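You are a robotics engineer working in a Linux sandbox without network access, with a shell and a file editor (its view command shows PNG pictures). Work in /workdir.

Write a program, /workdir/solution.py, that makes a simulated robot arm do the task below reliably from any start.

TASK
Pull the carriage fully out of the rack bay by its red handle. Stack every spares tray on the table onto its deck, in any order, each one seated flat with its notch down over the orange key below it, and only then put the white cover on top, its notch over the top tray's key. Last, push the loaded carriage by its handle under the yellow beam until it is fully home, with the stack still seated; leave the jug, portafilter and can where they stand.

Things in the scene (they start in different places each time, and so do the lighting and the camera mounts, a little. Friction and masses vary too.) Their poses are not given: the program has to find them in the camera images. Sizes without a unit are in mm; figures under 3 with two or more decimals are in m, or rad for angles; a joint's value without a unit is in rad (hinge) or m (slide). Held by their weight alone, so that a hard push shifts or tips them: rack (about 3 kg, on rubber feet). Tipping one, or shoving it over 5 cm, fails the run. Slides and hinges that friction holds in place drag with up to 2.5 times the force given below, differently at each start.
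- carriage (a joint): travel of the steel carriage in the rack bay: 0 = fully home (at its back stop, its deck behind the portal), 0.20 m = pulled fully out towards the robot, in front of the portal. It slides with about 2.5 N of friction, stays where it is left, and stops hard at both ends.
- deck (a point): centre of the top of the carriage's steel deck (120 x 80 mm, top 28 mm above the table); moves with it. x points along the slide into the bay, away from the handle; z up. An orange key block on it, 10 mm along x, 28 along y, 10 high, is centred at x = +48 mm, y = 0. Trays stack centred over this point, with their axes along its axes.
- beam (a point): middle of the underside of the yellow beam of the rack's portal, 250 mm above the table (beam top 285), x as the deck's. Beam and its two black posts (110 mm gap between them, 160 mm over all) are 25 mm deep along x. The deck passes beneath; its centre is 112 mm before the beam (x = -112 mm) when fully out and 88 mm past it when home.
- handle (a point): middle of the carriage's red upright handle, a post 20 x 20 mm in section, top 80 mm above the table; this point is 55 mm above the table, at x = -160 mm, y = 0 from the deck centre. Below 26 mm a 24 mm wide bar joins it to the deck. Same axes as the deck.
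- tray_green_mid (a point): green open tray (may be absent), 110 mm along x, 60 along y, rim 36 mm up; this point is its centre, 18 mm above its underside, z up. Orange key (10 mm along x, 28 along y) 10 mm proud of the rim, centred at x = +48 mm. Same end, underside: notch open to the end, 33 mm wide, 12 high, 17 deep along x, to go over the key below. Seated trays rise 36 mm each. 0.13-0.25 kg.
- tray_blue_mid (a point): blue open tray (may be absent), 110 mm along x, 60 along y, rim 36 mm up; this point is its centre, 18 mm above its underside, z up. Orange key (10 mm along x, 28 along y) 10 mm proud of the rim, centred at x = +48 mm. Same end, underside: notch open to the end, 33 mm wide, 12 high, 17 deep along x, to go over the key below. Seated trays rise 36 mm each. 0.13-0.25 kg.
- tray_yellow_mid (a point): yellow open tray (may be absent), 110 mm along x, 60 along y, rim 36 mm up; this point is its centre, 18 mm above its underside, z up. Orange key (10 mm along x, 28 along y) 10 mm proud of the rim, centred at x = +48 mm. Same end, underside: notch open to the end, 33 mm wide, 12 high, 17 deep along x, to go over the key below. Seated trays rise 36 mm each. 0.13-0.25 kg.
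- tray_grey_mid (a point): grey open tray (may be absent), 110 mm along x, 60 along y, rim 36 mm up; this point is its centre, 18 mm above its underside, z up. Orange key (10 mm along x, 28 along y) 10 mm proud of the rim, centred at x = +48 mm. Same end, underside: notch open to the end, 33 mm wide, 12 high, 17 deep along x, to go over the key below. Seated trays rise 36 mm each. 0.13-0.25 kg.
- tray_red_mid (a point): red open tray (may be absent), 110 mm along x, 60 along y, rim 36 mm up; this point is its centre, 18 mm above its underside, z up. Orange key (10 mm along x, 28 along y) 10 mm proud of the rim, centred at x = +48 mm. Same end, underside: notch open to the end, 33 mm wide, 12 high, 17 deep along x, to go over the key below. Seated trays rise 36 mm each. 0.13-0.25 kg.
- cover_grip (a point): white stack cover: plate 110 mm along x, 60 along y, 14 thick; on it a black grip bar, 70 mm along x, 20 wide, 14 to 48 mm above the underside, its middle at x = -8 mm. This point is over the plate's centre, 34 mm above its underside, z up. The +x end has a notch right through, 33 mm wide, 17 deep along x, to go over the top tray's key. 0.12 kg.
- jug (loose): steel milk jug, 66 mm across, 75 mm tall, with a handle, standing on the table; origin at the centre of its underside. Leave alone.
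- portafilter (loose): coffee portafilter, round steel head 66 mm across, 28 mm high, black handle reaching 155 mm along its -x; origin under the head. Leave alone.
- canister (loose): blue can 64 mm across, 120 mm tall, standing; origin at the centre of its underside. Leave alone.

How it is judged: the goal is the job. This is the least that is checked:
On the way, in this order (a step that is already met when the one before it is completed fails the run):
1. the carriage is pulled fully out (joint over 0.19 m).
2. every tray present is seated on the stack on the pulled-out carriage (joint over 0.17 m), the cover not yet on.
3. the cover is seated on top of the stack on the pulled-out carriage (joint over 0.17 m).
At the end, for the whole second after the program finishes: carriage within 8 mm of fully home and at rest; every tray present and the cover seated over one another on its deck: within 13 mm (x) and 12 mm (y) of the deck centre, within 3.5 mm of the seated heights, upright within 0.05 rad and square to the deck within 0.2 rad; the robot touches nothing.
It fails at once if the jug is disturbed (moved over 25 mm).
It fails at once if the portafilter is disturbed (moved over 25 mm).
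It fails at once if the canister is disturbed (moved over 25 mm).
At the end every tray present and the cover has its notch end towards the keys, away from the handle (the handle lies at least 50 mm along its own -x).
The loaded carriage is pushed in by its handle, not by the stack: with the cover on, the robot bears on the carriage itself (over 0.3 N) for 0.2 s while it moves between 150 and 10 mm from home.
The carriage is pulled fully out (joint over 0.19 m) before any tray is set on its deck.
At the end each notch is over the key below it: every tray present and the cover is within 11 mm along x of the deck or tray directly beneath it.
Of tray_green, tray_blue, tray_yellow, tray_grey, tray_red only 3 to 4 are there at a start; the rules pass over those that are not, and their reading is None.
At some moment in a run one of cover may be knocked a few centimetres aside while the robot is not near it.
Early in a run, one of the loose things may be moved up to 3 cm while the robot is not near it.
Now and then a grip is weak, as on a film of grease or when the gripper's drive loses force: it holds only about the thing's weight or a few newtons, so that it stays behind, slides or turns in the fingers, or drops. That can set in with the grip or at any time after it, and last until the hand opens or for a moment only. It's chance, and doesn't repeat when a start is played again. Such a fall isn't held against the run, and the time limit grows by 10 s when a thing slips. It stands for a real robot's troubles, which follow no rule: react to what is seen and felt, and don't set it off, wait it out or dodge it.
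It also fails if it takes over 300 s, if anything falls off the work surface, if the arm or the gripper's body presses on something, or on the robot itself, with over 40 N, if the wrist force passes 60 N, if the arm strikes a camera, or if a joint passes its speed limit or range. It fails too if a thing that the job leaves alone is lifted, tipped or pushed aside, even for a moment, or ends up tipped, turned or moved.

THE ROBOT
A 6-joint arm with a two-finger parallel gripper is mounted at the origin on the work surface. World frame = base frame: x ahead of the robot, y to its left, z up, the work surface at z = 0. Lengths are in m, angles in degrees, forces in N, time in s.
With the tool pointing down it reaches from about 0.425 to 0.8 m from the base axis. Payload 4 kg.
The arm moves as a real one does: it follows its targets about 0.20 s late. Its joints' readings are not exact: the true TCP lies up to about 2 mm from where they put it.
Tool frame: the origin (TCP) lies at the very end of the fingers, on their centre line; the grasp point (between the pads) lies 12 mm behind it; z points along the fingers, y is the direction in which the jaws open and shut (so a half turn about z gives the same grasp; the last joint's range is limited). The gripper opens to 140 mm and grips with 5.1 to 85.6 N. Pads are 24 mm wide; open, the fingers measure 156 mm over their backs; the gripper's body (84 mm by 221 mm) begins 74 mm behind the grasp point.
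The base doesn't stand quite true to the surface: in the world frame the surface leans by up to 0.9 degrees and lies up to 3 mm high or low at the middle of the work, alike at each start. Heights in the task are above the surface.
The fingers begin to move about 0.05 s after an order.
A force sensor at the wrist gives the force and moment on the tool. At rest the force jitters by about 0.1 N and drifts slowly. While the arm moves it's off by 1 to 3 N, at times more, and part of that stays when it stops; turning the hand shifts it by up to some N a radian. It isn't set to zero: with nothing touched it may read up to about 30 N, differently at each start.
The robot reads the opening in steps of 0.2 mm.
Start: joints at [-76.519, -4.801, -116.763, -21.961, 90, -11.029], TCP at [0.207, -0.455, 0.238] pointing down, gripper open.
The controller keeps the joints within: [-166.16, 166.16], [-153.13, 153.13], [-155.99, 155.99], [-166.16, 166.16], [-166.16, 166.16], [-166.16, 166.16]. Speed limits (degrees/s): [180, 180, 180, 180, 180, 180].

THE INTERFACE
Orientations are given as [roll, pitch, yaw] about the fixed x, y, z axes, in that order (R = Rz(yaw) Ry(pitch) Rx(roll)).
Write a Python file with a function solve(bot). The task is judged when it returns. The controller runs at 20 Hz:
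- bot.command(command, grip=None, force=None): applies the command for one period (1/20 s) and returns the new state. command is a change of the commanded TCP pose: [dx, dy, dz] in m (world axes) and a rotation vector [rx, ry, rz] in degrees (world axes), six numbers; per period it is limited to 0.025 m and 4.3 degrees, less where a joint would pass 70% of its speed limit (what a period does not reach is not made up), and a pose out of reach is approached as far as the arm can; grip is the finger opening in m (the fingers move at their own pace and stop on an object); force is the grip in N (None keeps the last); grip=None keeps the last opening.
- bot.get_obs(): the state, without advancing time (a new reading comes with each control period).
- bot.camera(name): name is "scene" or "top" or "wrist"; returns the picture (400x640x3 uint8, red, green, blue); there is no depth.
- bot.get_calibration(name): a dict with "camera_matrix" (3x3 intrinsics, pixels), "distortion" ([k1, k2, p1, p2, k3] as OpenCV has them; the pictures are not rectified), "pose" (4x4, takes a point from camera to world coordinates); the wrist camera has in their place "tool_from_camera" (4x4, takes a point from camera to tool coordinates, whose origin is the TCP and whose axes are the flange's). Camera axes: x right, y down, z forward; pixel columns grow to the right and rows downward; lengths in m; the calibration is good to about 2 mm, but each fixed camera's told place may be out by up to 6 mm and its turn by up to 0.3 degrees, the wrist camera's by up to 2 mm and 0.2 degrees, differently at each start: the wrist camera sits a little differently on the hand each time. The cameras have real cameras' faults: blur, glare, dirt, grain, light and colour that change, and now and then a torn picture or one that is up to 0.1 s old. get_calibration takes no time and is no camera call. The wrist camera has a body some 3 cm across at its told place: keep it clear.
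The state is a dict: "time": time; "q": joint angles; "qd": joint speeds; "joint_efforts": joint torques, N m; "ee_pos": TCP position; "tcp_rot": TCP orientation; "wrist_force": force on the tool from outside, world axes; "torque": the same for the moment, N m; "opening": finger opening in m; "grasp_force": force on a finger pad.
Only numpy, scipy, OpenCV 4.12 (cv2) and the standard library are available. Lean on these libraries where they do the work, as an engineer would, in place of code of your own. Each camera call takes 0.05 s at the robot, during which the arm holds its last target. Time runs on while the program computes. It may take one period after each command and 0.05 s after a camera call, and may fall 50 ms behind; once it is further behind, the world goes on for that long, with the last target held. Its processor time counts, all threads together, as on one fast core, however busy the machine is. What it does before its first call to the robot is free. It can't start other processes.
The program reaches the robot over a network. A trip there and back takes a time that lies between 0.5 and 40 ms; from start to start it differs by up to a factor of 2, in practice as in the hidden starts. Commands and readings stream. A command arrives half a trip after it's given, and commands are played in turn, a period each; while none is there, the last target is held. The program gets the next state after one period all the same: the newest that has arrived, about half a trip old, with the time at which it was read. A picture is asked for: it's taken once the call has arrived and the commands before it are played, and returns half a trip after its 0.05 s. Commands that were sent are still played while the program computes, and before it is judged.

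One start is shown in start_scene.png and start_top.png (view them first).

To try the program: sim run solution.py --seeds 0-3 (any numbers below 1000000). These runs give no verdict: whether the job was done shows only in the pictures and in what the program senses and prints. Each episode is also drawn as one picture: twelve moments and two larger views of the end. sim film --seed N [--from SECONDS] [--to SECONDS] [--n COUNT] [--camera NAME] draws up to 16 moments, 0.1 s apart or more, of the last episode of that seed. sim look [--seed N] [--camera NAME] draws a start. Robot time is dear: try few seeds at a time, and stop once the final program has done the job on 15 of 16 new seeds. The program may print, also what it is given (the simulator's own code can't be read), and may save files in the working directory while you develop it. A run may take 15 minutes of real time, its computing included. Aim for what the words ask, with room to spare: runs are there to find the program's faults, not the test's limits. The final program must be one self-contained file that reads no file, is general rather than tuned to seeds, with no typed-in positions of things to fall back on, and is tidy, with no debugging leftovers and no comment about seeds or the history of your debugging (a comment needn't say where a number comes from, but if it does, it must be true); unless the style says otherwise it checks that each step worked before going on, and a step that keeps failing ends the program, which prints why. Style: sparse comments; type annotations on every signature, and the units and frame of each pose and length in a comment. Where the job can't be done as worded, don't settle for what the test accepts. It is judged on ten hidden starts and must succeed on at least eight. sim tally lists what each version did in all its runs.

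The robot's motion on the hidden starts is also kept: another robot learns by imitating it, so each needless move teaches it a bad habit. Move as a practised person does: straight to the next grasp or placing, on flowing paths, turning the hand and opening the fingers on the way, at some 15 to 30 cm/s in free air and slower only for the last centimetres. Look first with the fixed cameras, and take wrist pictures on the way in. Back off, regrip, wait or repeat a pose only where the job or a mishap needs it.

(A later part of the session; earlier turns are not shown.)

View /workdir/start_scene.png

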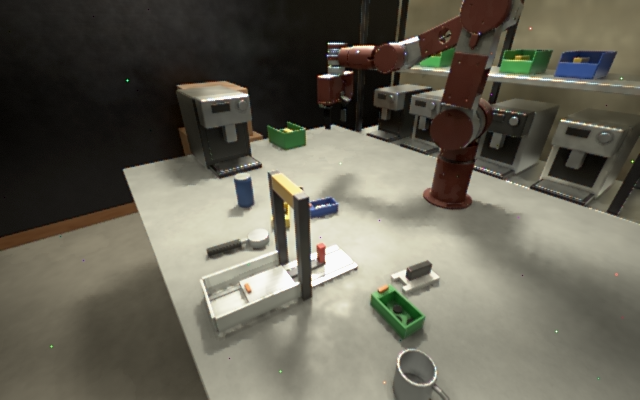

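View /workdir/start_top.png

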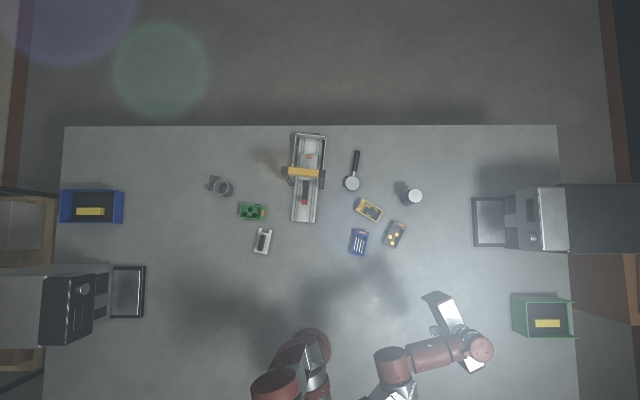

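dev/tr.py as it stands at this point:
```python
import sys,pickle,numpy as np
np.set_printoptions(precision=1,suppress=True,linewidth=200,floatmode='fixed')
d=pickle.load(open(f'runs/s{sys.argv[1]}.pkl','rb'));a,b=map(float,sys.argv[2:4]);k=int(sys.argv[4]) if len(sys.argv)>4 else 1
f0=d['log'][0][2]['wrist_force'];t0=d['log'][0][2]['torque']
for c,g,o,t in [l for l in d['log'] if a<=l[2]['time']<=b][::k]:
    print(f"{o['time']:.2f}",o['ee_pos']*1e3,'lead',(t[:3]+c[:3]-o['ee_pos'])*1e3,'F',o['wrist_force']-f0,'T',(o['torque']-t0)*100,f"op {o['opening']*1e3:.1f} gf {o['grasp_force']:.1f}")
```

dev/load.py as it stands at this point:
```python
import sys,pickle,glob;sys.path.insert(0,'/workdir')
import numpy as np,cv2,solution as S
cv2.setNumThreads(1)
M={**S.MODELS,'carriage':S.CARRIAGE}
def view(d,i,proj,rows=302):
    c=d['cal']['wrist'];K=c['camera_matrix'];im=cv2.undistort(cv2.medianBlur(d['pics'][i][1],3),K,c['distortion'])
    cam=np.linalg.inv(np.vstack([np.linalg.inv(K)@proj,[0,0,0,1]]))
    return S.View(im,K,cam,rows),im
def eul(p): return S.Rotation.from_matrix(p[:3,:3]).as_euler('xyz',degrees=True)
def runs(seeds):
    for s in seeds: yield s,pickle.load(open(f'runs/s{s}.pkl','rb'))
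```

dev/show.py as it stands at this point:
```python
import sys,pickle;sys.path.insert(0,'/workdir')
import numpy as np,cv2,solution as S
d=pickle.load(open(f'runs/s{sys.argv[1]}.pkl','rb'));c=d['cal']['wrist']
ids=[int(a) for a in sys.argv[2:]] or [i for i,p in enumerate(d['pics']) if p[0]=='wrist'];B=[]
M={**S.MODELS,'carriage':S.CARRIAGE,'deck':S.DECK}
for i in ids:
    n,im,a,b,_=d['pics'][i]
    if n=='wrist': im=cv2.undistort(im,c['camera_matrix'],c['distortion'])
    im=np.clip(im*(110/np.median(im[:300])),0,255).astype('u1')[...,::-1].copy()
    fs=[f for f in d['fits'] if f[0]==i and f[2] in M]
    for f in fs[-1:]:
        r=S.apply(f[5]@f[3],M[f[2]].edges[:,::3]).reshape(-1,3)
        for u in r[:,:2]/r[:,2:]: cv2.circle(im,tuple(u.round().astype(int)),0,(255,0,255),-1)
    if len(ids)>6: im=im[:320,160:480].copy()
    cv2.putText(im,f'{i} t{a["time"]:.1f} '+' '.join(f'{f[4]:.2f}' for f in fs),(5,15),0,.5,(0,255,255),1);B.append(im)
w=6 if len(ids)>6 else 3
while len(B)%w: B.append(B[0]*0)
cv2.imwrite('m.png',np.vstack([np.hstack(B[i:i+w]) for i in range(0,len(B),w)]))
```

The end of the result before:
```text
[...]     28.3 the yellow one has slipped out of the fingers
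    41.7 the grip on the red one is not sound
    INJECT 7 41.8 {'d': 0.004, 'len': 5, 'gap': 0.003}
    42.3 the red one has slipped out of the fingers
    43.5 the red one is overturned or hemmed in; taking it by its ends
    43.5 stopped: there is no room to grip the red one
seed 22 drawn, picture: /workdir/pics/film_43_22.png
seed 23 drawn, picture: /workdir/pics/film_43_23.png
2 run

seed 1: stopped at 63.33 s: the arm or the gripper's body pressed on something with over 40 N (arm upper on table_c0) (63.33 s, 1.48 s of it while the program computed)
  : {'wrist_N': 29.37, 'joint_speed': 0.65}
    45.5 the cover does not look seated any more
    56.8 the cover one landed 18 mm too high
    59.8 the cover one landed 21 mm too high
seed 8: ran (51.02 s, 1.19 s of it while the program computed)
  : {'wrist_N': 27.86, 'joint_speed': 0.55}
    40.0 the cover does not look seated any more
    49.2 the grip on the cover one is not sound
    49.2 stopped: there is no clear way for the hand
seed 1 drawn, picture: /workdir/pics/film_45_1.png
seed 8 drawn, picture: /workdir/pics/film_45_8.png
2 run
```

```bash
cd /workdir && for a in "23 38" "1 44" "8 39"; do set -- $a; echo == $1; grep -v "search \[\|refine \[\|settle \[\|travel\|fetch\|take \[\|look_around" runs/s$1.txt | awk -v t=$2 '$1>t' | cut -c1-190; done; python3 dev/tr.py 23 41 42.4 2
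```

View /workdir/e.png

```text
== 23
 38.59 see_on_table ['red'] -> (599.6 249.0 0.0 | r0.0 p0.0 y100.30)
 39.78 pick ['red'] -> True
 41.68 see_held ['red'] -> (-3.9 0.2 -15.3 | r0.2 p9.2 y-0.01)
 41.68 lower ['red'] -> (-3.9 0.2 -15.3 | r0.2 p9.2 y-0.01), None seat (607.2 7.4 101.4 | r0.0 p0.0 y-6.60) hand (604.9 12.0 154.4 | r-0.0 p-0.1 y-4.58)
 41.68 PRINT the grip on the red one is not sound
 42.27 PRINT the red one has slipped out of the fingers
 43.52 see_astray ['red'] -> [1.32] (602.3 8.9 136.2 | r-179.4 p2.1 y-4.60)
 43.52 locate ['red'] -> None
 43.52 PRINT the red one is overturned or hemmed in; taking it by its ends
 43.52 PRINT stopped: there is no room to grip the red one
== 1
 45.48 move_carriage ['1'] -> None
 45.48 push_home [] -> None
 45.48 PRINT the cover does not look seated any more
 45.48 unstack ['cover'] -> None
 45.48 check_cover [] -> None
 47.70 see_astray ['cover'] -> [1.52] (774.1 28.5 172.6 | r0.0 p-1.7 y30.09)
 47.70 locate ['cover'] -> None
 51.08 feel_down [] -> None
 51.42 pick ['cover'] -> True
 55.17 see_held ['cover'] -> (-3.7 0.2 -10.6 | r-0.3 p11.8 y0.65)
 55.17 see_at ['222'] -> (798.3 56.0 134.0 | r0.2 p-0.1 y7.93)
 55.17 inspect_stack ['cover'] -> True
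 56.38 see_held ['cover'] -> (-6.7 -1.2 -13.9 | r-0.2 p-1.7 y1.46)
 56.81 see_held ['cover'] -> (-0.6 0.1 -15.0 | r-0.2 p-3.0 y0.91)
 56.81 lower ['cover'] -> (-0.6 0.1 -15.0 | r-0.2 p-3.0 y0.91), 0.0180 seat (798.3 56.0 172.6 | r0.0 p0.0 y7.93) hand (807.3 56.4 205.1 | r-0.2 p-0.5 y7.89)
 56.81 PRINT the cover one landed 18 mm too high
 58.04 see_held ['cover'] -> (-0.2 0.4 -17.7 | r-0.6 p-6.2 y0.56)
 58.04 see_at ['222'] -> (799.0 56.4 134.0 | r0.2 p-0.7 y7.83)
 58.04 inspect_stack ['cover'] -> True
 59.25 see_held ['cover'] -> (1.7 0.4 -14.8 | r-0.8 p4.2 y0.18)
 59.78 see_held ['cover'] -> (-3.6 -1.1 -8.5 | r-1.4 p11.6 y1.69)
 59.78 lower ['cover'] -> (-3.6 -1.1 -8.5 | r-1.4 p11.6 y1.69), 0.0207 seat (799.0 56.4 172.6 | r0.0 p0.0 y7.83) hand (799.7 55.8 202.1 | r-0.2 p-0.6 y7.81)
 59.78 PRINT the cover one landed 21 mm too high
== 8
 39.99 move_carriage ['1'] -> None
 39.99 push_home [] -> None
 39.99 PRINT the cover does not look seated any more
 39.99 unstack ['cover'] -> None
 39.99 check_cover [] -> None
 42.52 see_astray ['cover'] -> [1.57] (800.9 66.3 135.0 | r-0.6 p1.1 y-14.08)
 42.52 locate ['cover'] -> None
 45.73 feel_down [] -> None
 46.13 pick ['cover'] -> True
 47.98 see_held ['cover'] -> (-1.8 -0.7 -20.9 | r-0.6 p0.3 y-0.03)
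 47.98 see_at ['222'] -> (797.8 49.2 98.6 | r-0.4 p0.5 y4.87)
 47.98 inspect_stack ['cover'] -> True
 49.17 see_held ['cover'] -> (5.3 -0.5 -29.6 | r-0.6 p-13.1 y0.15)
 49.17 lower ['cover'] -> (5.3 -0.5 -29.6 | r-0.6 p-13.1 y0.15), None seat (797.8 49.2 135.5 | r0.0 p0.0 y4.87) hand (799.2 51.3 195.1 | r-0.0 p-0.1 y4.79)
 49.17 PRINT the grip on the cover one is not sound
 49.17 PRINT stopped: there is no clear way for the hand
41.03 [565.7 126.0 157.6] lead [  5.6 -41.7  -0.5] F [-1.5 -0.6 -1.7] T [  0.0  -4.0 -26.8] op 59.9 gf 30.0
41.13 [567.5 108.6 158.2] lead [  9.7 -42.2  -1.1] F [-2.3  1.2 -2.1] T [ -0.1  -4.5 -18.9] op 59.9 gf 30.0
41.23 [570.6  91.0 158.2] lead [ 14.0 -42.6  -1.1] F [-1.5  0.3 -1.6] T [ -3.2   0.9 -11.7] op 59.9 gf 30.0
41.33 [575.9  73.5 158.7] lead [ 17.6 -42.9  -1.6] F [-1.6  0.6 -1.0] T [-0.2 -3.7 -5.4] op 59.9 gf 30.0
41.43 [582.8  55.6 158.8] lead [ 19.1 -39.7  -1.7] F [-2.0  0.4 -1.0] T [-1.0 -2.7  1.0] op 59.9 gf 30.0
41.53 [590.9  38.1 158.7] lead [ 15.5 -29.4  -3.7] F [-0.6 -0.0 -1.9] T [-5.6 -5.1  5.3] op 59.9 gf 30.0
41.63 [598.6  23.3 158.4] lead [  8.7 -15.9  -9.4] F [-0.1 -0.6 -1.6] T [-11.4  -8.5   7.4] op 59.9 gf 30.0
41.83 [606.1  10.4 150.9] lead [  1.2  -3.1 -14.5] F [-0.5  0.2 -0.8] T [-4.1 -9.7 10.4] op 59.9 gf 30.0
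41.92 [606.2   8.9 143.3] lead [ 1.0 -1.6 -8.7] F [-1.3 -0.0 -1.5] T [-1.0  0.7 10.9] op 60.1 gf 0.0
42.02 [607.9   8.3 140.1] lead [-0.8 -1.2  1.8] F [-0.0  0.7  0.6] T [-0.4 -8.2 10.8] op 62.6 gf 0.0
42.12 [607.1   8.0 137.4] lead [-2.9 -5.3 21.6] F [-0.8  0.7 -1.1] T [-0.5 -4.2 11.6] op 62.8 gf 0.0
42.23 [605.5   7.3 141.2] lead [-10.1 -17.7  35.0] F [-0.8  1.4 -2.0] T [ 3.8 -7.6 11.1] op 56.8 gf 0.0
42.33 [603.8   2.7 155.9] lead [-20.1 -30.6  27.0] F [ 0.1  1.0 -0.6] T [  8.0 -11.4  10.1] op 36.9 gf 0.0
```

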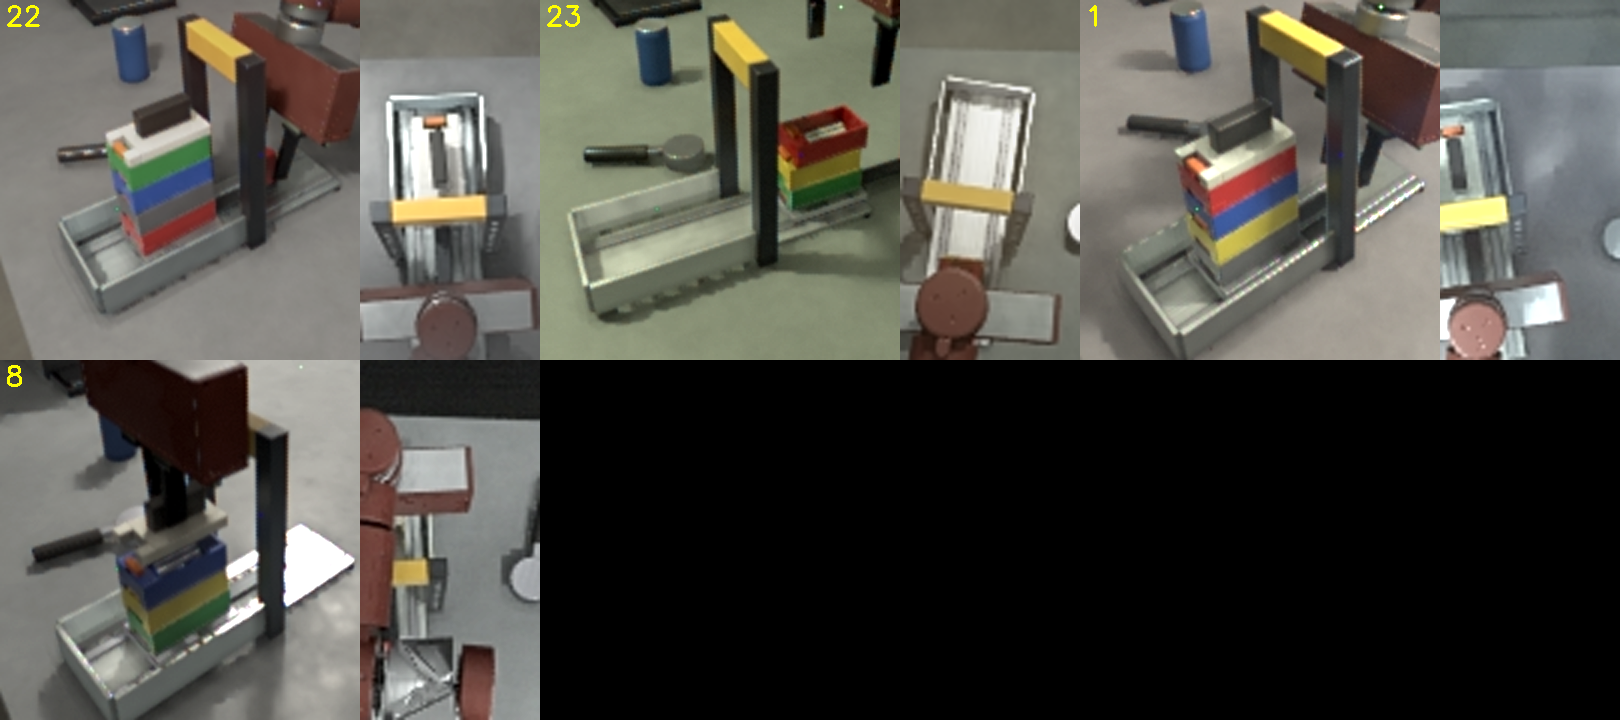

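```bash
cd /workdir && for s in 22 23 1 8; do cp runs/s$s.pkl keep/b$s.pkl; cp runs/s$s.txt keep/b$s.txt; done; grep "^ 41.68\|^ 43.52" runs/s23.txt | grep -v "refine.*0.0[01].s$" | head -20 | cut -c1-130; grep "^ 41.68" runs/s23.txt; grep "^ 49.17\|^ 47.98" runs/s8.txt | cut -c1-130; ls -la runs | head -40; python3 - <<'E'
import sys;sys.path.insert(0,'dev')
from load import *
from scipy.optimize import least_squares
Q=[];P=[]
for s,d in runs([22,8]):
    for l in d['log'][::10]: Q.append(np.radians(l[2]['q']));P.append(l[2]['ee_pos'])
Q=np.array(Q);P=np.array(P)
# planar chain, rows with J5 near 90
k=abs(Q[:,4]-np.pi/2)<.01;Q=Q[k];P=P[k]
r=P[:,0]*np.cos(Q[:,0])+P[:,1]*np.sin(Q[:,0])
for sg in((1,1),(1,-1),(-1,1),(-1,-1)):
    a=Q[:,1];b=a+sg[0]*Q[:,2];c=b+sg[1]*Q[:,3]
    A=np.c_[np.exp(1j*a),np.exp(1j*b),np.exp(1j*c),np.ones(len(a))]
    for conj in(1,-1):
        x,res,*_=np.linalg.lstsq(A,r+1j*conj*P[:,2],rcond=None);e=abs(A@x-r-1j*conj*P[:,2]).max()
        if e<.01: print(sg,conj,x.round(4),abs(x).round(4),e)
d=pickle.load(open('runs/s8.pkl','rb'))
for l in d['log'][-130::8]: print(round(l[2]['time'],1),np.round(l[2]['ee_pos'],3),np.round(l[2]['q']))
E
```

```text
 41.68 see_held ['red'] -> (-3.9 0.2 -15.3 | r0.2 p9.2 y-0.01)
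 41.68 lower ['red'] -> (-3.9 0.2 -15.3 | r0.2 p9.2 y-0.01), None seat (607.2 7.4 101.4 | r0.0 p0.0 y-6.60) hand (604.9 12.0 154.4
 41.68 PRINT the grip on the red one is not sound
 41.68 travel [] -> 31
 43.52     pic24 search ['red'] [0.38] (626.5 -54.3 0.0 | r0.0 p0.0 y73.60) 0.047s
 43.52     pic24 settle ['red'] [0.62] (627.0 -68.3 -43.0 | r-6.6 p0.8 y69.15) 0.015s
 43.52     pic24 settle ['red'] [0.81] (625.9 -66.3 -1.8 | r4.1 p-2.6 y-106.60) 0.012s
 43.52     pic24 settle ['red'] [0.88] (640.3 -56.8 -1.2 | r-26.9 p15.3 y74.18) 0.168s
 43.52     pic24 settle ['red'] [0.92] (622.8 -40.4 15.8 | r9.3 p-32.1 y79.15) 0.168s
 43.52     pic24 search ['red'] [0.86] (601.5 8.8 101.4 | r0.0 p0.0 y-5.30) 0.020s
 43.52     pic24 settle ['red'] [1.24] (600.7 9.2 99.5 | r0.1 p0.6 y-4.64) 0.012s
 43.52     pic24 settle ['red'] [1.06] (592.6 9.9 100.8 | r-0.2 p-1.5 y175.40) 0.012s
 43.52     pic24 settle ['red'] [1.24] (600.7 9.2 99.5 | r0.1 p0.6 y-4.64) 0.175s
 43.52     pic24 settle ['red'] [1.25] (598.6 9.8 108.2 | r-0.6 p12.7 y-5.80) 0.180s
 43.52     pic24 search ['cover'] [0.34] (646.5 37.7 0.0 | r0.0 p0.0 y-100.60) 0.048s
 43.52     pic24 settle ['cover'] [0.94] (639.8 24.7 26.1 | r1.4 p-5.6 y-102.60) 0.008s
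 43.52     pic24 settle ['cover'] [1.16] (641.6 26.3 -13.3 | r1.3 p-10.5 y84.51) 0.012s
 43.52     pic24 search ['cover'] [0.65] (602.5 8.8 101.4 | r0.0 p0.0 y176.00) 0.020s
 43.52     pic24 settle ['cover'] [1.26] (604.5 5.4 97.0 | r5.1 p-1.9 y175.24) 0.012s
 43.52     pic24 settle ['cover'] [1.33] (600.8 9.4 95.2 | r0.6 p2.1 y-4.60) 0.012s
 41.68     pic23 refine ['red'] [0.82] (-3.9 0.2 -16.3 | r0.2 p9.2 y-0.01) 0.012s
 41.68 see_held ['red'] -> (-3.9 0.2 -15.3 | r0.2 p9.2 y-0.01)
 41.68 lower ['red'] -> (-3.9 0.2 -15.3 | r0.2 p9.2 y-0.01), None seat (607.2 7.4 101.4 | r0.0 p0.0 y-6.60) hand (604.9 12.0 154.4 | r-0.0 p-0.1 y-4.58)
 41.68 PRINT the grip on the red one is not sound
 41.68 travel [] -> 31
 47.98     pic28 refine ['cover'] [0.76] (-1.8 -0.7 -21.0 | r-0.6 p0.3 y-0.03) 0.011s
 47.98 see_held ['cover'] -> (-1.8 -0.7 -20.9 | r-0.6 p0.3 y-0.03)
 47.98     pic29 search ['blue'] [0.75] (799.1 49.3 99.5 | r0.0 p0.0 y5.14) 0.004s
 47.98     pic29 refine ['blue'] [0.88] (797.8 49.2 98.6 | r-0.4 p0.5 y4.87) 0.015s
 47.98     pic29 refine ['blue'] [0.88] (798.2 49.3 98.5 | r-0.3 p-0.0 y5.00) 0.008s
 47.98 see_at ['222'] -> (797.8 49.2 98.6 | r-0.4 p0.5 y4.87)
 47.98 inspect_stack ['cover'] -> True
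 47.98 travel [] -> 19
 49.17     pic30 refine ['cover'] [0.48] (2.0 -0.4 -24.9 | r-0.7 p-4.6 y0.06) 0.010s
 49.17 see_held ['cover'] -> (5.3 -0.5 -29.6 | r-0.6 p-13.1 y0.15)
 49.17 lower ['cover'] -> (5.3 -0.5 -29.6 | r-0.6 p-13.1 y0.15), None seat (797.8 49.2 135.5 | r0.0 p0.0 y4.87) hand (799.2 51.3 1
 49.17 PRINT the grip on the cover one is not sound
 49.17 PRINT stopped: there is no clear way for the hand
total 354460
drwxr-xr-x 2 agent agent     4096 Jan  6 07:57 .
drwxr-xr-x 8 agent agent     4096 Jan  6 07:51 ..
-rw-r--r-- 1 agent agent 29795253 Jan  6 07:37 s1.pkl
-rw-r--r-- 1 agent agent    18161 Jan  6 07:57 s1.txt
-rw-r--r-- 1 agent agent 30559028 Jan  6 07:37 s11.pkl
-rw-r--r-- 1 agent agent     9971 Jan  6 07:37 s11.txt
-rw-r--r-- 1 agent agent 52722828 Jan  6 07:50 s20.pkl
-rw-r--r-- 1 agent agent    34847 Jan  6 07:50 s20.txt
-rw-r--r-- 1 agent agent 47306469 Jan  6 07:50 s21.pkl
-rw-r--r-- 1 agent agent    28168 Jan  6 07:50 s21.txt
-rw-r--r-- 1 agent agent 38899642 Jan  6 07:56 s22.pkl
-rw-r--r-- 1 agent agent    47035 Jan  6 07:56 s22.txt
-rw-r--r-- 1 agent agent 22120247 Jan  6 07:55 s23.pkl
-rw-r--r-- 1 agent agent    21188 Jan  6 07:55 s23.txt
-rw-r--r-- 1 agent agent 30618073 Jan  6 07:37 s3.pkl
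-rw-r--r-- 1 agent agent    11716 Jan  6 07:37 s3.txt
-rw-r--r-- 1 agent agent 27431354 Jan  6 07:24 s4.pkl
-rw-r--r-- 1 agent agent     7463 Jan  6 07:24 s4.txt
-rw-r--r-- 1 agent agent 31366330 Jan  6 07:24 s6.pkl
-rw-r--r-- 1 agent agent     8608 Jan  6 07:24 s6.txt
-rw-r--r-- 1 agent agent 26779945 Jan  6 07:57 s8.pkl
-rw-r--r-- 1 agent agent    12711 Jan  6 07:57 s8.txt
-rw-r--r-- 1 agent agent 25106227 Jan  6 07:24 s9.pkl
-rw-r--r-- 1 agent agent     6737 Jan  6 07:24 s9.txt
(-1, 1) -1 [0.    -0.3155j 0.    -0.3128j 0.2605-0.227j  0.    -0.3015j] [0.3155 0.3128 0.3455 0.3015] 9.78626547905084e-06
42.1 [0.754 0.044 0.274] [ -4.  42. -49.  -0.  90.  -9.]
42.5 [0.759 0.045 0.262] [ -4.  43. -49.  -2.  90.  -9.]
43.3 [0.761 0.046 0.261] [ -4.  43. -48.  -2.  90.  -8.]
43.7 [0.793 0.061 0.243] [ -3.  54. -33.   4.  90.   7.]
44.1 [0.801 0.066 0.202] [ -2.  57. -35.  -0.  90.  12.]
44.5 [0.802 0.067 0.186] [ -2.  57. -37.  -3.  90.  12.]
44.9 [0.802 0.067 0.17 ] [ -2.  57. -39.  -6.  90.  12.]
45.3 [0.802 0.067 0.161] [ -2.  58. -40.  -7.  90.  12.]
45.7 [0.802 0.067 0.156] [ -2.  58. -41.  -8.  90.  12.]
46.1 [0.802 0.067 0.156] [ -2.  58. -41.  -8.  90.  12.]
46.5 [0.801 0.067 0.168] [ -2.  58. -39.  -5.  90.  12.]
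46.9 [0.8   0.081 0.24 ] [ -1.  56. -30.   5.  90.   8.]
47.3 [0.79  0.122 0.222] [  2.  53. -38.  -1.  90.  -2.]
47.7 [0.788 0.123 0.19 ] [  2.  54. -43.  -7.  90.  -3.]
48.3 [0.789 0.123 0.187] [  2.  54. -43.  -7.  90.  -3.]
48.7 [0.791 0.114 0.199] [  1.  54. -42.  -6.  90.  -4.]
49.1 [0.798 0.06  0.199] [ -3.  54. -41.  -5.  90.  -7.]
```

```bash
cd /workdir && python3 dev/show.py 23 17 23 24 && cp m.png m22.png && python3 dev/show.py 8 28 30 22 && python3 -c "
import cv2,numpy as np
a=np.vstack([cv2.imread('m22.png'),cv2.imread('m.png')])
cv2.imwrite('m.png',np.vstack([np.hstack([cv2.resize(a[r*400+40:r*400+310,c*640+190:c*640+450],None,fx=2.5,fy=2.5,interpolation=cv2.INTER_CUBIC) for c in range(3)]) for r in range(2)]))"; grep -h "see_held" runs/s{3,11,20,21,22,23,8,1}.txt | awk '{print $3,$5,$6,$7,$10}' | tr '\n' ';'
```

View /workdir/m.png

```text
['grey'] (1.9 0.3 -14.1 p-1.0;['grey'] (1.5 0.6 -13.6 p-0.4;['green'] (-1.8 0.3 -12.4 p1.5;['green'] (-1.5 0.4 -12.6 p1.1;['yellow'] (-0.9 -0.2 -11.8 p1.3;['yellow'] (-0.9 -0.1 -11.6 p1.6;['blue'] (-1.1 0.2 -36.0 p1.1;['blue'] (-1.6 0.1 -11.7 p0.4;['blue'] (-1.9 0.1 -11.9 p0.8;['cover'] (0.1 0.1 -21.3 p0.1;['cover'] (1.9 0.4 -22.5 p-1.9;['blue'] (-0.5 -0.2 -14.5 p0.7;['blue'] (-1.2 -0.2 -15.1 p1.4;['green'] (1.1 -0.1 -16.1 p2.0;['green'] (0.6 -0.0 -16.0 p2.7;['yellow'] (-2.2 -0.2 -13.4 p1.2;['yellow'] (-2.2 -0.2 -13.8 p1.1;['red'] (-1.0 0.1 -14.5 p0.9;['red'] (-1.1 0.1 -15.6 p0.8;['cover'] (1.5 0.2 -26.9 p-1.4;['cover'] (-0.5 -0.1 -23.7 p1.3;['grey'] (-1.2 0.8 -10.0 p1.2;['grey'] (-0.4 0.2 -9.9 p0.1;['yellow'] (2.8 -1.2 -0.5 p0.5;['yellow'] (1.0 0.7 -12.9 p-0.8;['grey'] (-0.4 0.0 -25.9 p4.3;['grey'] (0.4 0.5 -24.7 p3.3;['yellow'] (1.3 0.0 -13.0 p-1.0;['red'] (1.0 -0.4 -13.5 p0.2;['cover'] (0.1 0.3 -22.8 p0.9;['yellow'] (0.2 0.3 -9.7 p1.0;['yellow'] (0.5 0.3 -9.8 p0.6;['green'] (-2.6 -1.2 -30.4 p-4.9;['green'] (-0.5 0.9 -10.0 p-0.3;['green'] (-1.4 0.4 -9.9 p0.8;['red'] (-0.3 0.0 -13.4 p0.5;['cover'] (-1.8 0.2 -23.1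 p0.5;['red'] (-1.6 0.2 -10.9 p1.0;['red'] (-1.3 -0.0 -10.8 p0.8;['grey'] (-4.1 -1.9 -29.4 p4.2;['grey'] (0.3 1.5 -8.0 p-0.5;['grey'] (-0.3 0.5 -7.5 p-0.1;['blue'] (-1.4 0.2 -13.9 p0.8;['blue'] (-4.6 -0.1 -25.5 p2.2;['green'] (-0.2 0.3 -16.8 p3.3;['green'] (-0.3 0.1 -17.0 p3.6;['cover'] (-0.1 -0.3 -25.8 p-1.4;['green'] (-1.3 0.4 -8.7 p0.7;['green'] (-1.5 0.1 -9.0 p0.8;['yellow'] (0.9 -2.0 -7.5 p2.3;['yellow'] (-0.2 1.1 -10.0 p0.4;['yellow'] (-0.5 0.5 -10.8 p0.5;['red'] (-3.9 0.2 -15.3 p9.2;['green'] (0.9 1.2 -12.9 p-1.5;['yellow'] (-1.2 0.5 -14.1 p1.1;['blue'] (2.3 0.2 -14.0 p0.7;['cover'] (0.7 0.5 -24.9 p-0.4;['cover'] (-1.8 -0.7 -20.9 p0.3;['cover'] (5.3 -0.5 -29.6 p-13.1;['grey'] (0.4 1.9 -13.1 p0.4;['yellow'] (0.0 0.8 -13.6 p-0.5;['blue'] (-0.3 0.4 -14.4 p-0.4;['red'] (0.1 0.0 -14.2 p0.8;['cover'] (-0.5 -0.2 -24.2 p0.7;['cover'] (-3.7 0.2 -10.6 p11.8;['cover'] (-6.7 -1.2 -13.9 p-1.7;['cover'] (-0.6 0.1 -15.0 p-3.0;['cover'] (-0.2 0.4 -17.7 p-6.2;['cover'] (1.7 0.4 -14.8 p4.2;['cover'] (-3.6 -1.1 -8.5 p11.6;
```

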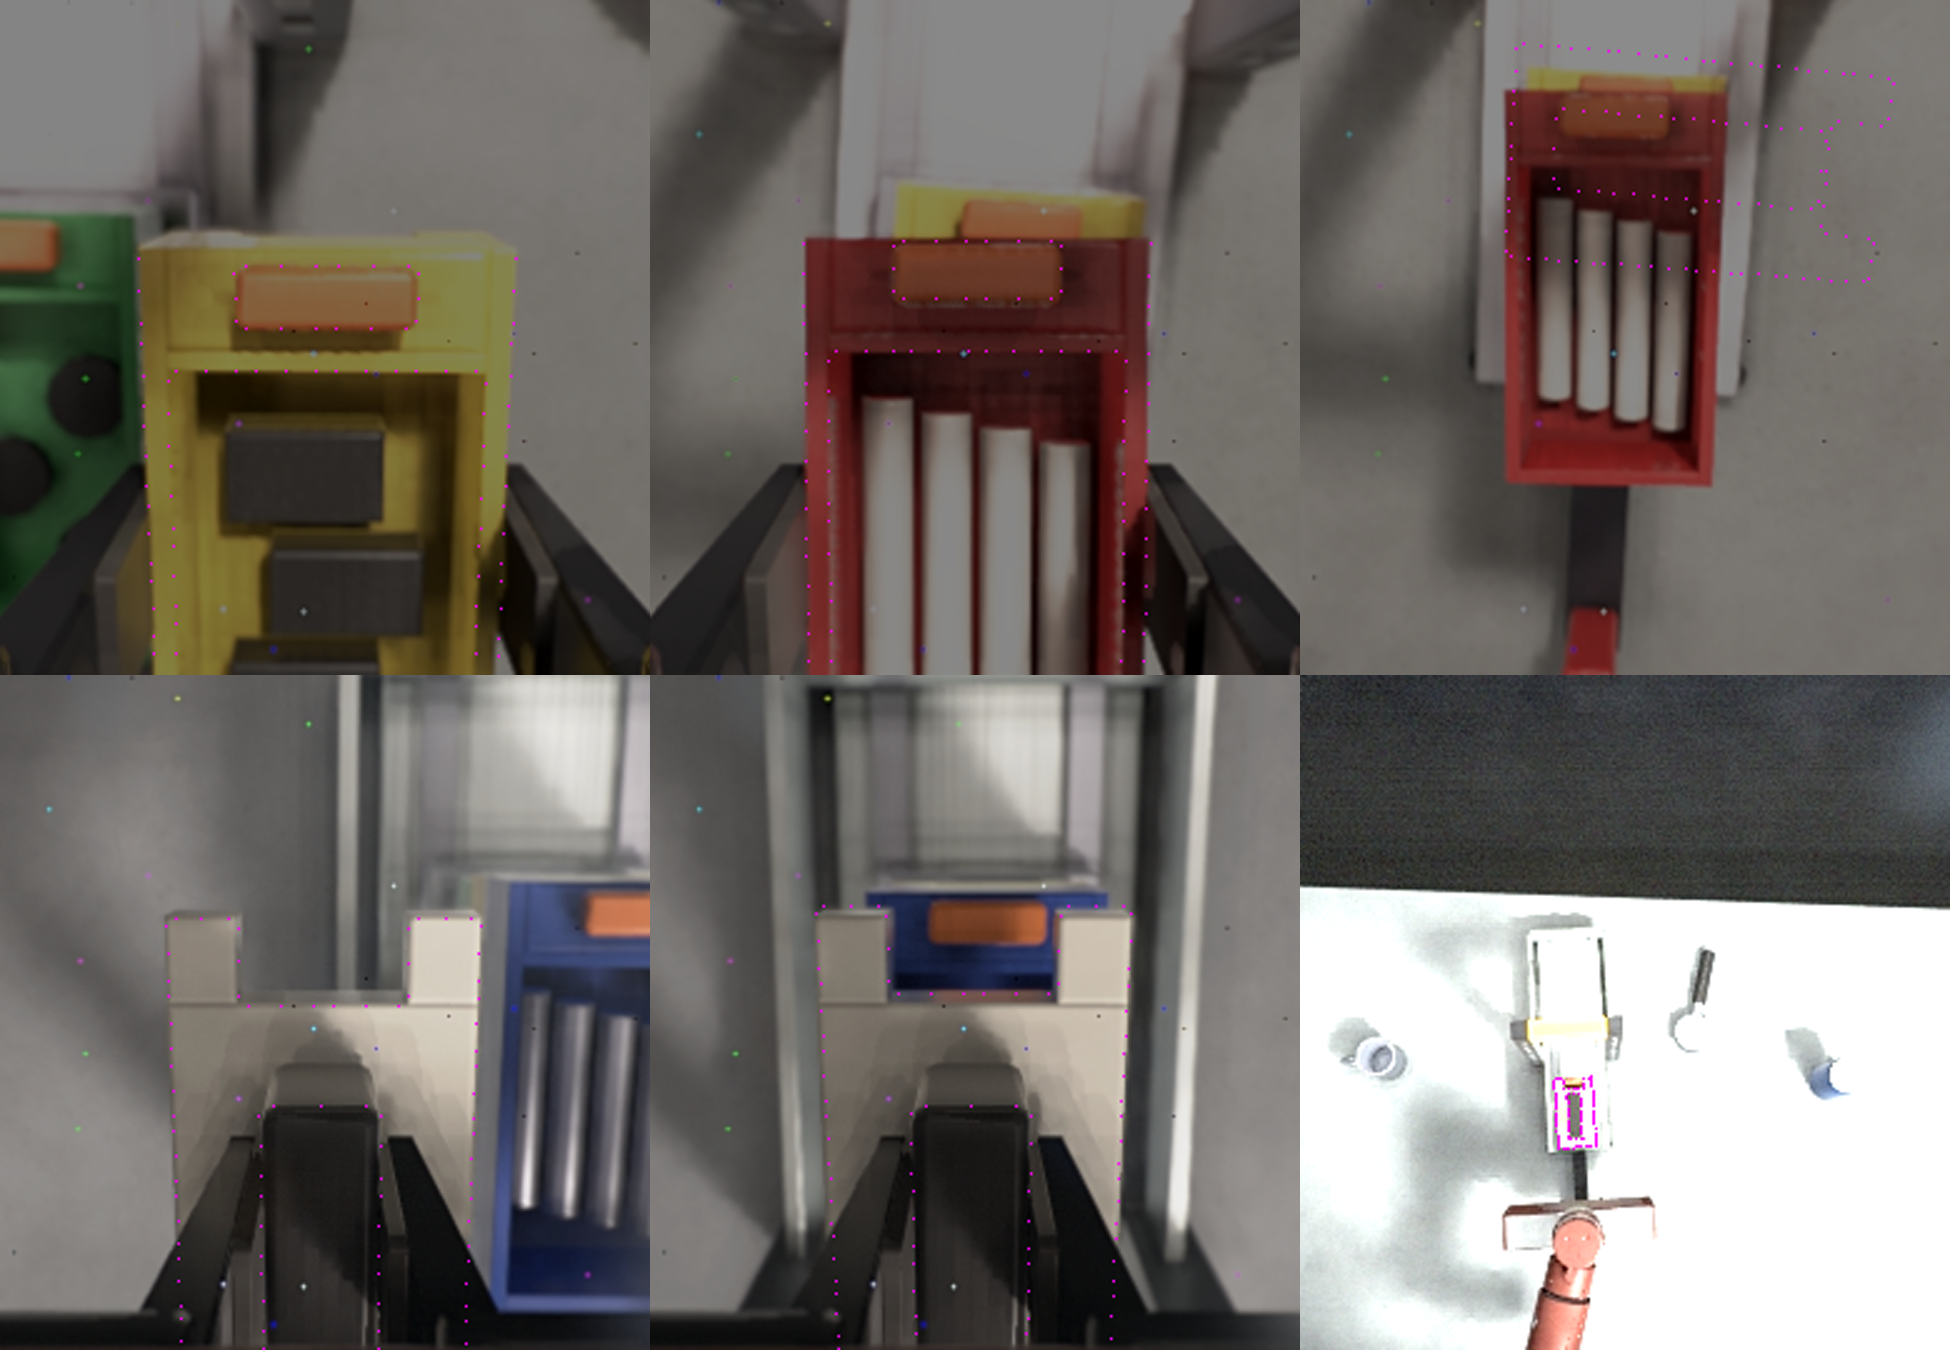

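```bash
cd /workdir && cat > dev/t_cv.py <<'E'
import sys,re,glob;sys.path.insert(0,'dev')
from load import *
import os
o=S.outline;P=S.COVER_PATCHES
V=[]
for fn in sorted(set(f[:-4] for f in glob.glob('runs/s*.pkl')+glob.glob('keep/a*.pkl'))):
    if fn in('runs/s1','runs/s20','runs/s21') and 0: continue
    d=pickle.load(open(fn+'.pkl','rb'));seen=set()
    for f in d['fits']:
        if f[1]=='refine' and f[2]=='cover' and abs(f[3][0,3])<.05 and f[0] not in seen:
            seen.add(f[0]);V.append((fn[-3:],f[0],view(d,f[0],f[5])[0],f[6]))
pr=lambda z:[(55,-30,55,-16.5,z),(55,16.5,55,30,z)]
bar=2*o(13,27,10,48)[:2]+3*[(27,-10,27,10,48)]
variants={'now':S.COVER_FRONT,
 'A':S.Model(P,2*o(-5,55,30,14)[:2]+bar+2*pr(7),0),
 'B':S.Model(P,2*o(-5,55,30,14)[:2]+bar+pr(7)+[(38,-16,38,16,0),(38,-16,38,16,14)],0),
 'C':S.Model(P,2*o(0,55,30,14)[:2]+bar+pr(14)+pr(0)+[(38,-16,38,16,0),(38,-16,38,16,14)]+o(38,55,16.5,14)[:2]+o(38,55,16.5,0)[:2],0)}
for n,i,v,g in V:
    out=[]
    for k,m in variants.items():
        sl=(3,1.5,3,.5,2,.7);g=S.pose((0,0,-.022))
        a=v.refine(m,g,sl)
        b=max((v.align(m,S.pose((0,0,z),pitch=p)@g,sl) for z in(0,-.007,-.014) for p in(-12,-6,0,6,12)),key=lambda f:f.score)
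        out.append(k+' '+' '.join('%.2f(%4.1f %5.1f %5.1f)'%(f.score,f.pose[0,3]*1e3,f.pose[2,3]*1e3,S.pitch_of(f.pose)) for f in(a,b)))
    print(n,i,' | '.join(out))
E
python3 dev/t_cv.py
```

```text
a20 58 now 0.92( 0.1 -22.0   0.9) 0.92( 0.2 -22.5   0.6) | A 0.78( 0.1 -22.6   0.8) 0.85( 0.1 -23.1   0.6) | B 0.79( 0.0 -22.6   0.8) 0.79( 0.1 -22.8   0.6) | C 0.94( 0.0 -22.2   1.0) 0.94(-0.1 -22.1   1.1)
a21 33 now 0.80(-1.8 -22.7   0.5) 0.80(-1.6 -23.2   0.1) | A 0.85(-1.3 -20.0   7.4) 0.85(-1.6 -19.7   7.8) | B 0.83(-1.8 -22.4   0.7) 0.90(-1.6 -23.1   0.1) | C 0.80(-1.8 -22.4   0.6) 0.89(-1.6 -23.1   0.1)
/s1 27 now 0.44(-5.7 -25.5  10.2) 0.44(-7.0 -23.4  19.4) | A 0.48( 2.1 -26.7   1.4) 0.48( 2.1 -26.7   1.4) | B 0.48(-5.7 -25.3  -1.3) 0.59(-6.3 -27.4  10.7) | C 0.43(-6.1 -27.4  -0.6) 0.40(-6.3 -30.9  16.2)
/s1 28 now 0.84( 3.0 -24.2   0.9) 0.84( 3.0 -24.5   0.7) | A 0.93( 2.6 -24.7   1.1) 0.93( 2.6 -24.7   1.1) | B 0.83( 2.6 -24.7   1.2) 0.83( 2.6 -24.7   1.2) | C 0.80( 2.6 -23.4   1.5) 0.80( 2.6 -23.4   1.5)
/s1 29 now 0.88( 3.3 -22.7   0.9) 0.88( 3.3 -22.7   0.9) | A 0.78( 3.0 -19.2   2.2) 0.85( 2.9 -23.5   1.0) | B 0.69( 2.6 -18.8   2.8) 0.79( 2.7 -22.9   1.4) | C 0.77( 2.6 -20.5   2.3) 0.74( 2.3 -19.7   2.9)
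s11 29 now 0.52( 1.7 -29.8  -2.7) 0.76( 2.0 -31.8  -3.6) | A 0.78( 0.1 -25.8  -0.0) 0.78( 0.3 -26.4  -0.5) | B 0.72( 0.3 -25.7  -0.0) 0.79( 0.1 -25.4   0.3) | C 0.80( 0.1 -25.7   0.2) 0.80( 0.1 -25.7   0.2)
s11 30 now 0.64(-0.7 -24.2   1.3) 0.68( 3.2 -30.3 -10.3) | A 0.78(-1.0 -23.9   1.7) 0.78(-1.0 -23.9   1.7) | B 0.69(-1.1 -23.8   1.9) 0.69(-0.5 -24.3   1.0) | C 0.69(-1.0 -23.4   1.9) 0.69(-1.0 -23.4   1.9)
s20 58 now 0.92( 0.1 -22.0   0.9) 0.92( 0.2 -22.5   0.6) | A 0.78( 0.1 -22.6   0.8) 0.85( 0.1 -23.1   0.6) | B 0.79( 0.0 -22.6   0.8) 0.79( 0.1 -22.8   0.6) | C 0.94( 0.0 -22.2   1.0) 0.94(-0.1 -22.1   1.1)
s21 33 now 0.80(-1.8 -22.7   0.5) 0.80(-1.6 -23.2   0.1) | A 0.85(-1.3 -20.0   7.4) 0.85(-1.6 -19.7   7.8) | B 0.83(-1.8 -22.4   0.7) 0.90(-1.6 -23.1   0.1) | C 0.80(-1.8 -22.4   0.6) 0.89(-1.6 -23.1   0.1)
s22 40 now 0.68(-0.1 -27.0  -1.4) 0.72(-2.4 -20.7   9.4) | A 0.93(-1.6 -24.7   0.7) 0.93(-1.5 -25.0   0.4) | B 0.90(-1.5 -24.7   0.6) 0.90(-1.5 -24.7   0.6) | C 0.83(-1.6 -24.5   0.8) 0.83(-1.4 -25.0   0.3)
/s3 29 now 0.84( 0.7 -23.5  -1.2) 0.84( 1.1 -24.6  -2.0) | A 0.93(-0.6 -20.5   1.0) 0.93(-0.4 -20.8   0.6) | B 0.90(-0.2 -20.8   0.4) 0.90(-0.0 -21.0   0.1) | C 0.89(-0.4 -20.8   0.7) 0.91(-0.3 -21.5   0.3)
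/s3 30 now 0.64( 2.0 -23.7  -2.4) 0.68(-0.4 -18.3   8.5) | A 0.78( 0.5 -21.0  -0.2) 0.78( 0.5 -21.0  -0.2) | B 0.72( 0.3 -20.6   0.2) 0.76( 0.3 -21.2  -0.2) | C 0.74( 0.2 -20.6   0.3) 0.77( 0.2 -17.1   8.0)
/s4 26 now 0.64(-1.9 -24.1  -0.1) 0.84(-1.3 -29.3  -2.6) | A 0.85(-2.6 -21.2   1.3) 0.85(-2.4 -21.5   1.0) | B 0.79(-2.5 -21.1   1.4) 0.90(-2.6 -20.8   1.7) | C 0.80(-2.6 -20.9   1.6) 0.89(-2.8 -19.6   2.6)
/s4 27 now 0.64(-3.9 -25.2   1.8) 0.68( 0.4 -30.6  -4.3) | A 0.63(-2.9 -22.6   1.5) 0.74( 1.1 -24.2 -12.7) | B 0.55(-2.7 -23.2   1.1) 0.66(-2.4 -21.7   8.4) | C 0.46(-3.0 -24.6   0.9) 0.57(-2.5 -22.7   8.0)
/s6 31 now 0.92(-0.1 -22.4  -1.0) 0.92( 0.1 -23.2  -1.6) | A 0.93(-1.3 -20.2   0.8) 0.93(-1.1 -20.6   0.3) | B 0.86(-1.0 -20.4   0.5) 0.93(-0.6 -21.1  -0.3) | C 0.89(-1.2 -20.1   0.8) 0.89(-1.0 -20.4   0.5)
/s6 32 now 0.68(-2.6 -24.3   1.1) 0.80(-4.4 -16.5  12.8) | A 0.78(-2.9 -21.6   2.2) 0.78(-2.8 -21.9   2.0) | B 0.76(-2.8 -21.8   2.1) 0.83(-3.8 -17.8  11.6) | C 0.80(-2.9 -21.8   2.3) 0.80(-2.8 -22.0   2.0)
/s8 19 now 0.68( 0.6 -25.4  -0.3) 0.68( 0.7 -24.4  -0.3) | A 0.70( 0.5 -13.5   3.1) 0.78( 0.7 -14.2   2.6) | B 0.76( 1.7 -14.6   1.5) 0.79( 1.6 -14.4   1.7) | C 0.77( 1.3 -14.5   1.9) 0.77( 1.4 -14.7   1.7)
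/s8 28 now 0.76(-1.8 -21.1   0.2) 0.76(-1.6 -21.6  -0.1) | A 0.85(-2.5 -19.6   1.5) 0.85(-2.4 -19.9   1.2) | B 0.76(-1.9 -20.1   0.8) 0.69(-1.5 -20.7   0.0) | C 0.71(-2.0 -19.8   1.0) 0.71(-1.6 -20.3   0.2)
/s8 30 now 0.44( 2.1 -25.1  -4.6) 0.72( 5.1 -28.6 -12.4) | A 0.78(-0.1 -19.8  -1.0) 0.78( 0.1 -20.4  -1.5) | B 0.72(-0.4 -19.6  -0.7) 0.79(-0.3 -19.9  -1.1) | C 0.77(-0.5 -19.5  -0.5) 0.77(-0.5 -19.8  -0.7)
/s9 23 now 1.00( 0.5 -24.6  -0.6) 1.00( 0.7 -25.2  -1.1) | A 0.93(-0.4 -23.4   0.6) 1.00(-0.2 -23.8   0.2) | B 0.90(-0.3 -23.4   0.6) 1.00(-0.1 -23.8  -0.0) | C 0.86(-0.4 -22.9   0.8) 0.91(-0.3 -24.1   0.3)
/s9 24 now 0.72(-0.7 -23.7   0.5) 0.76(-2.7 -18.8  10.9) | A 0.70(-0.9 -21.7   1.3) 0.70(-0.8 -22.0   1.0) | B 0.69(-1.0 -21.5   1.5) 0.72(-0.6 -22.1   0.7) | C 0.63(-1.0 -21.7   1.5) 0.63(-0.9 -22.0   1.1)
```

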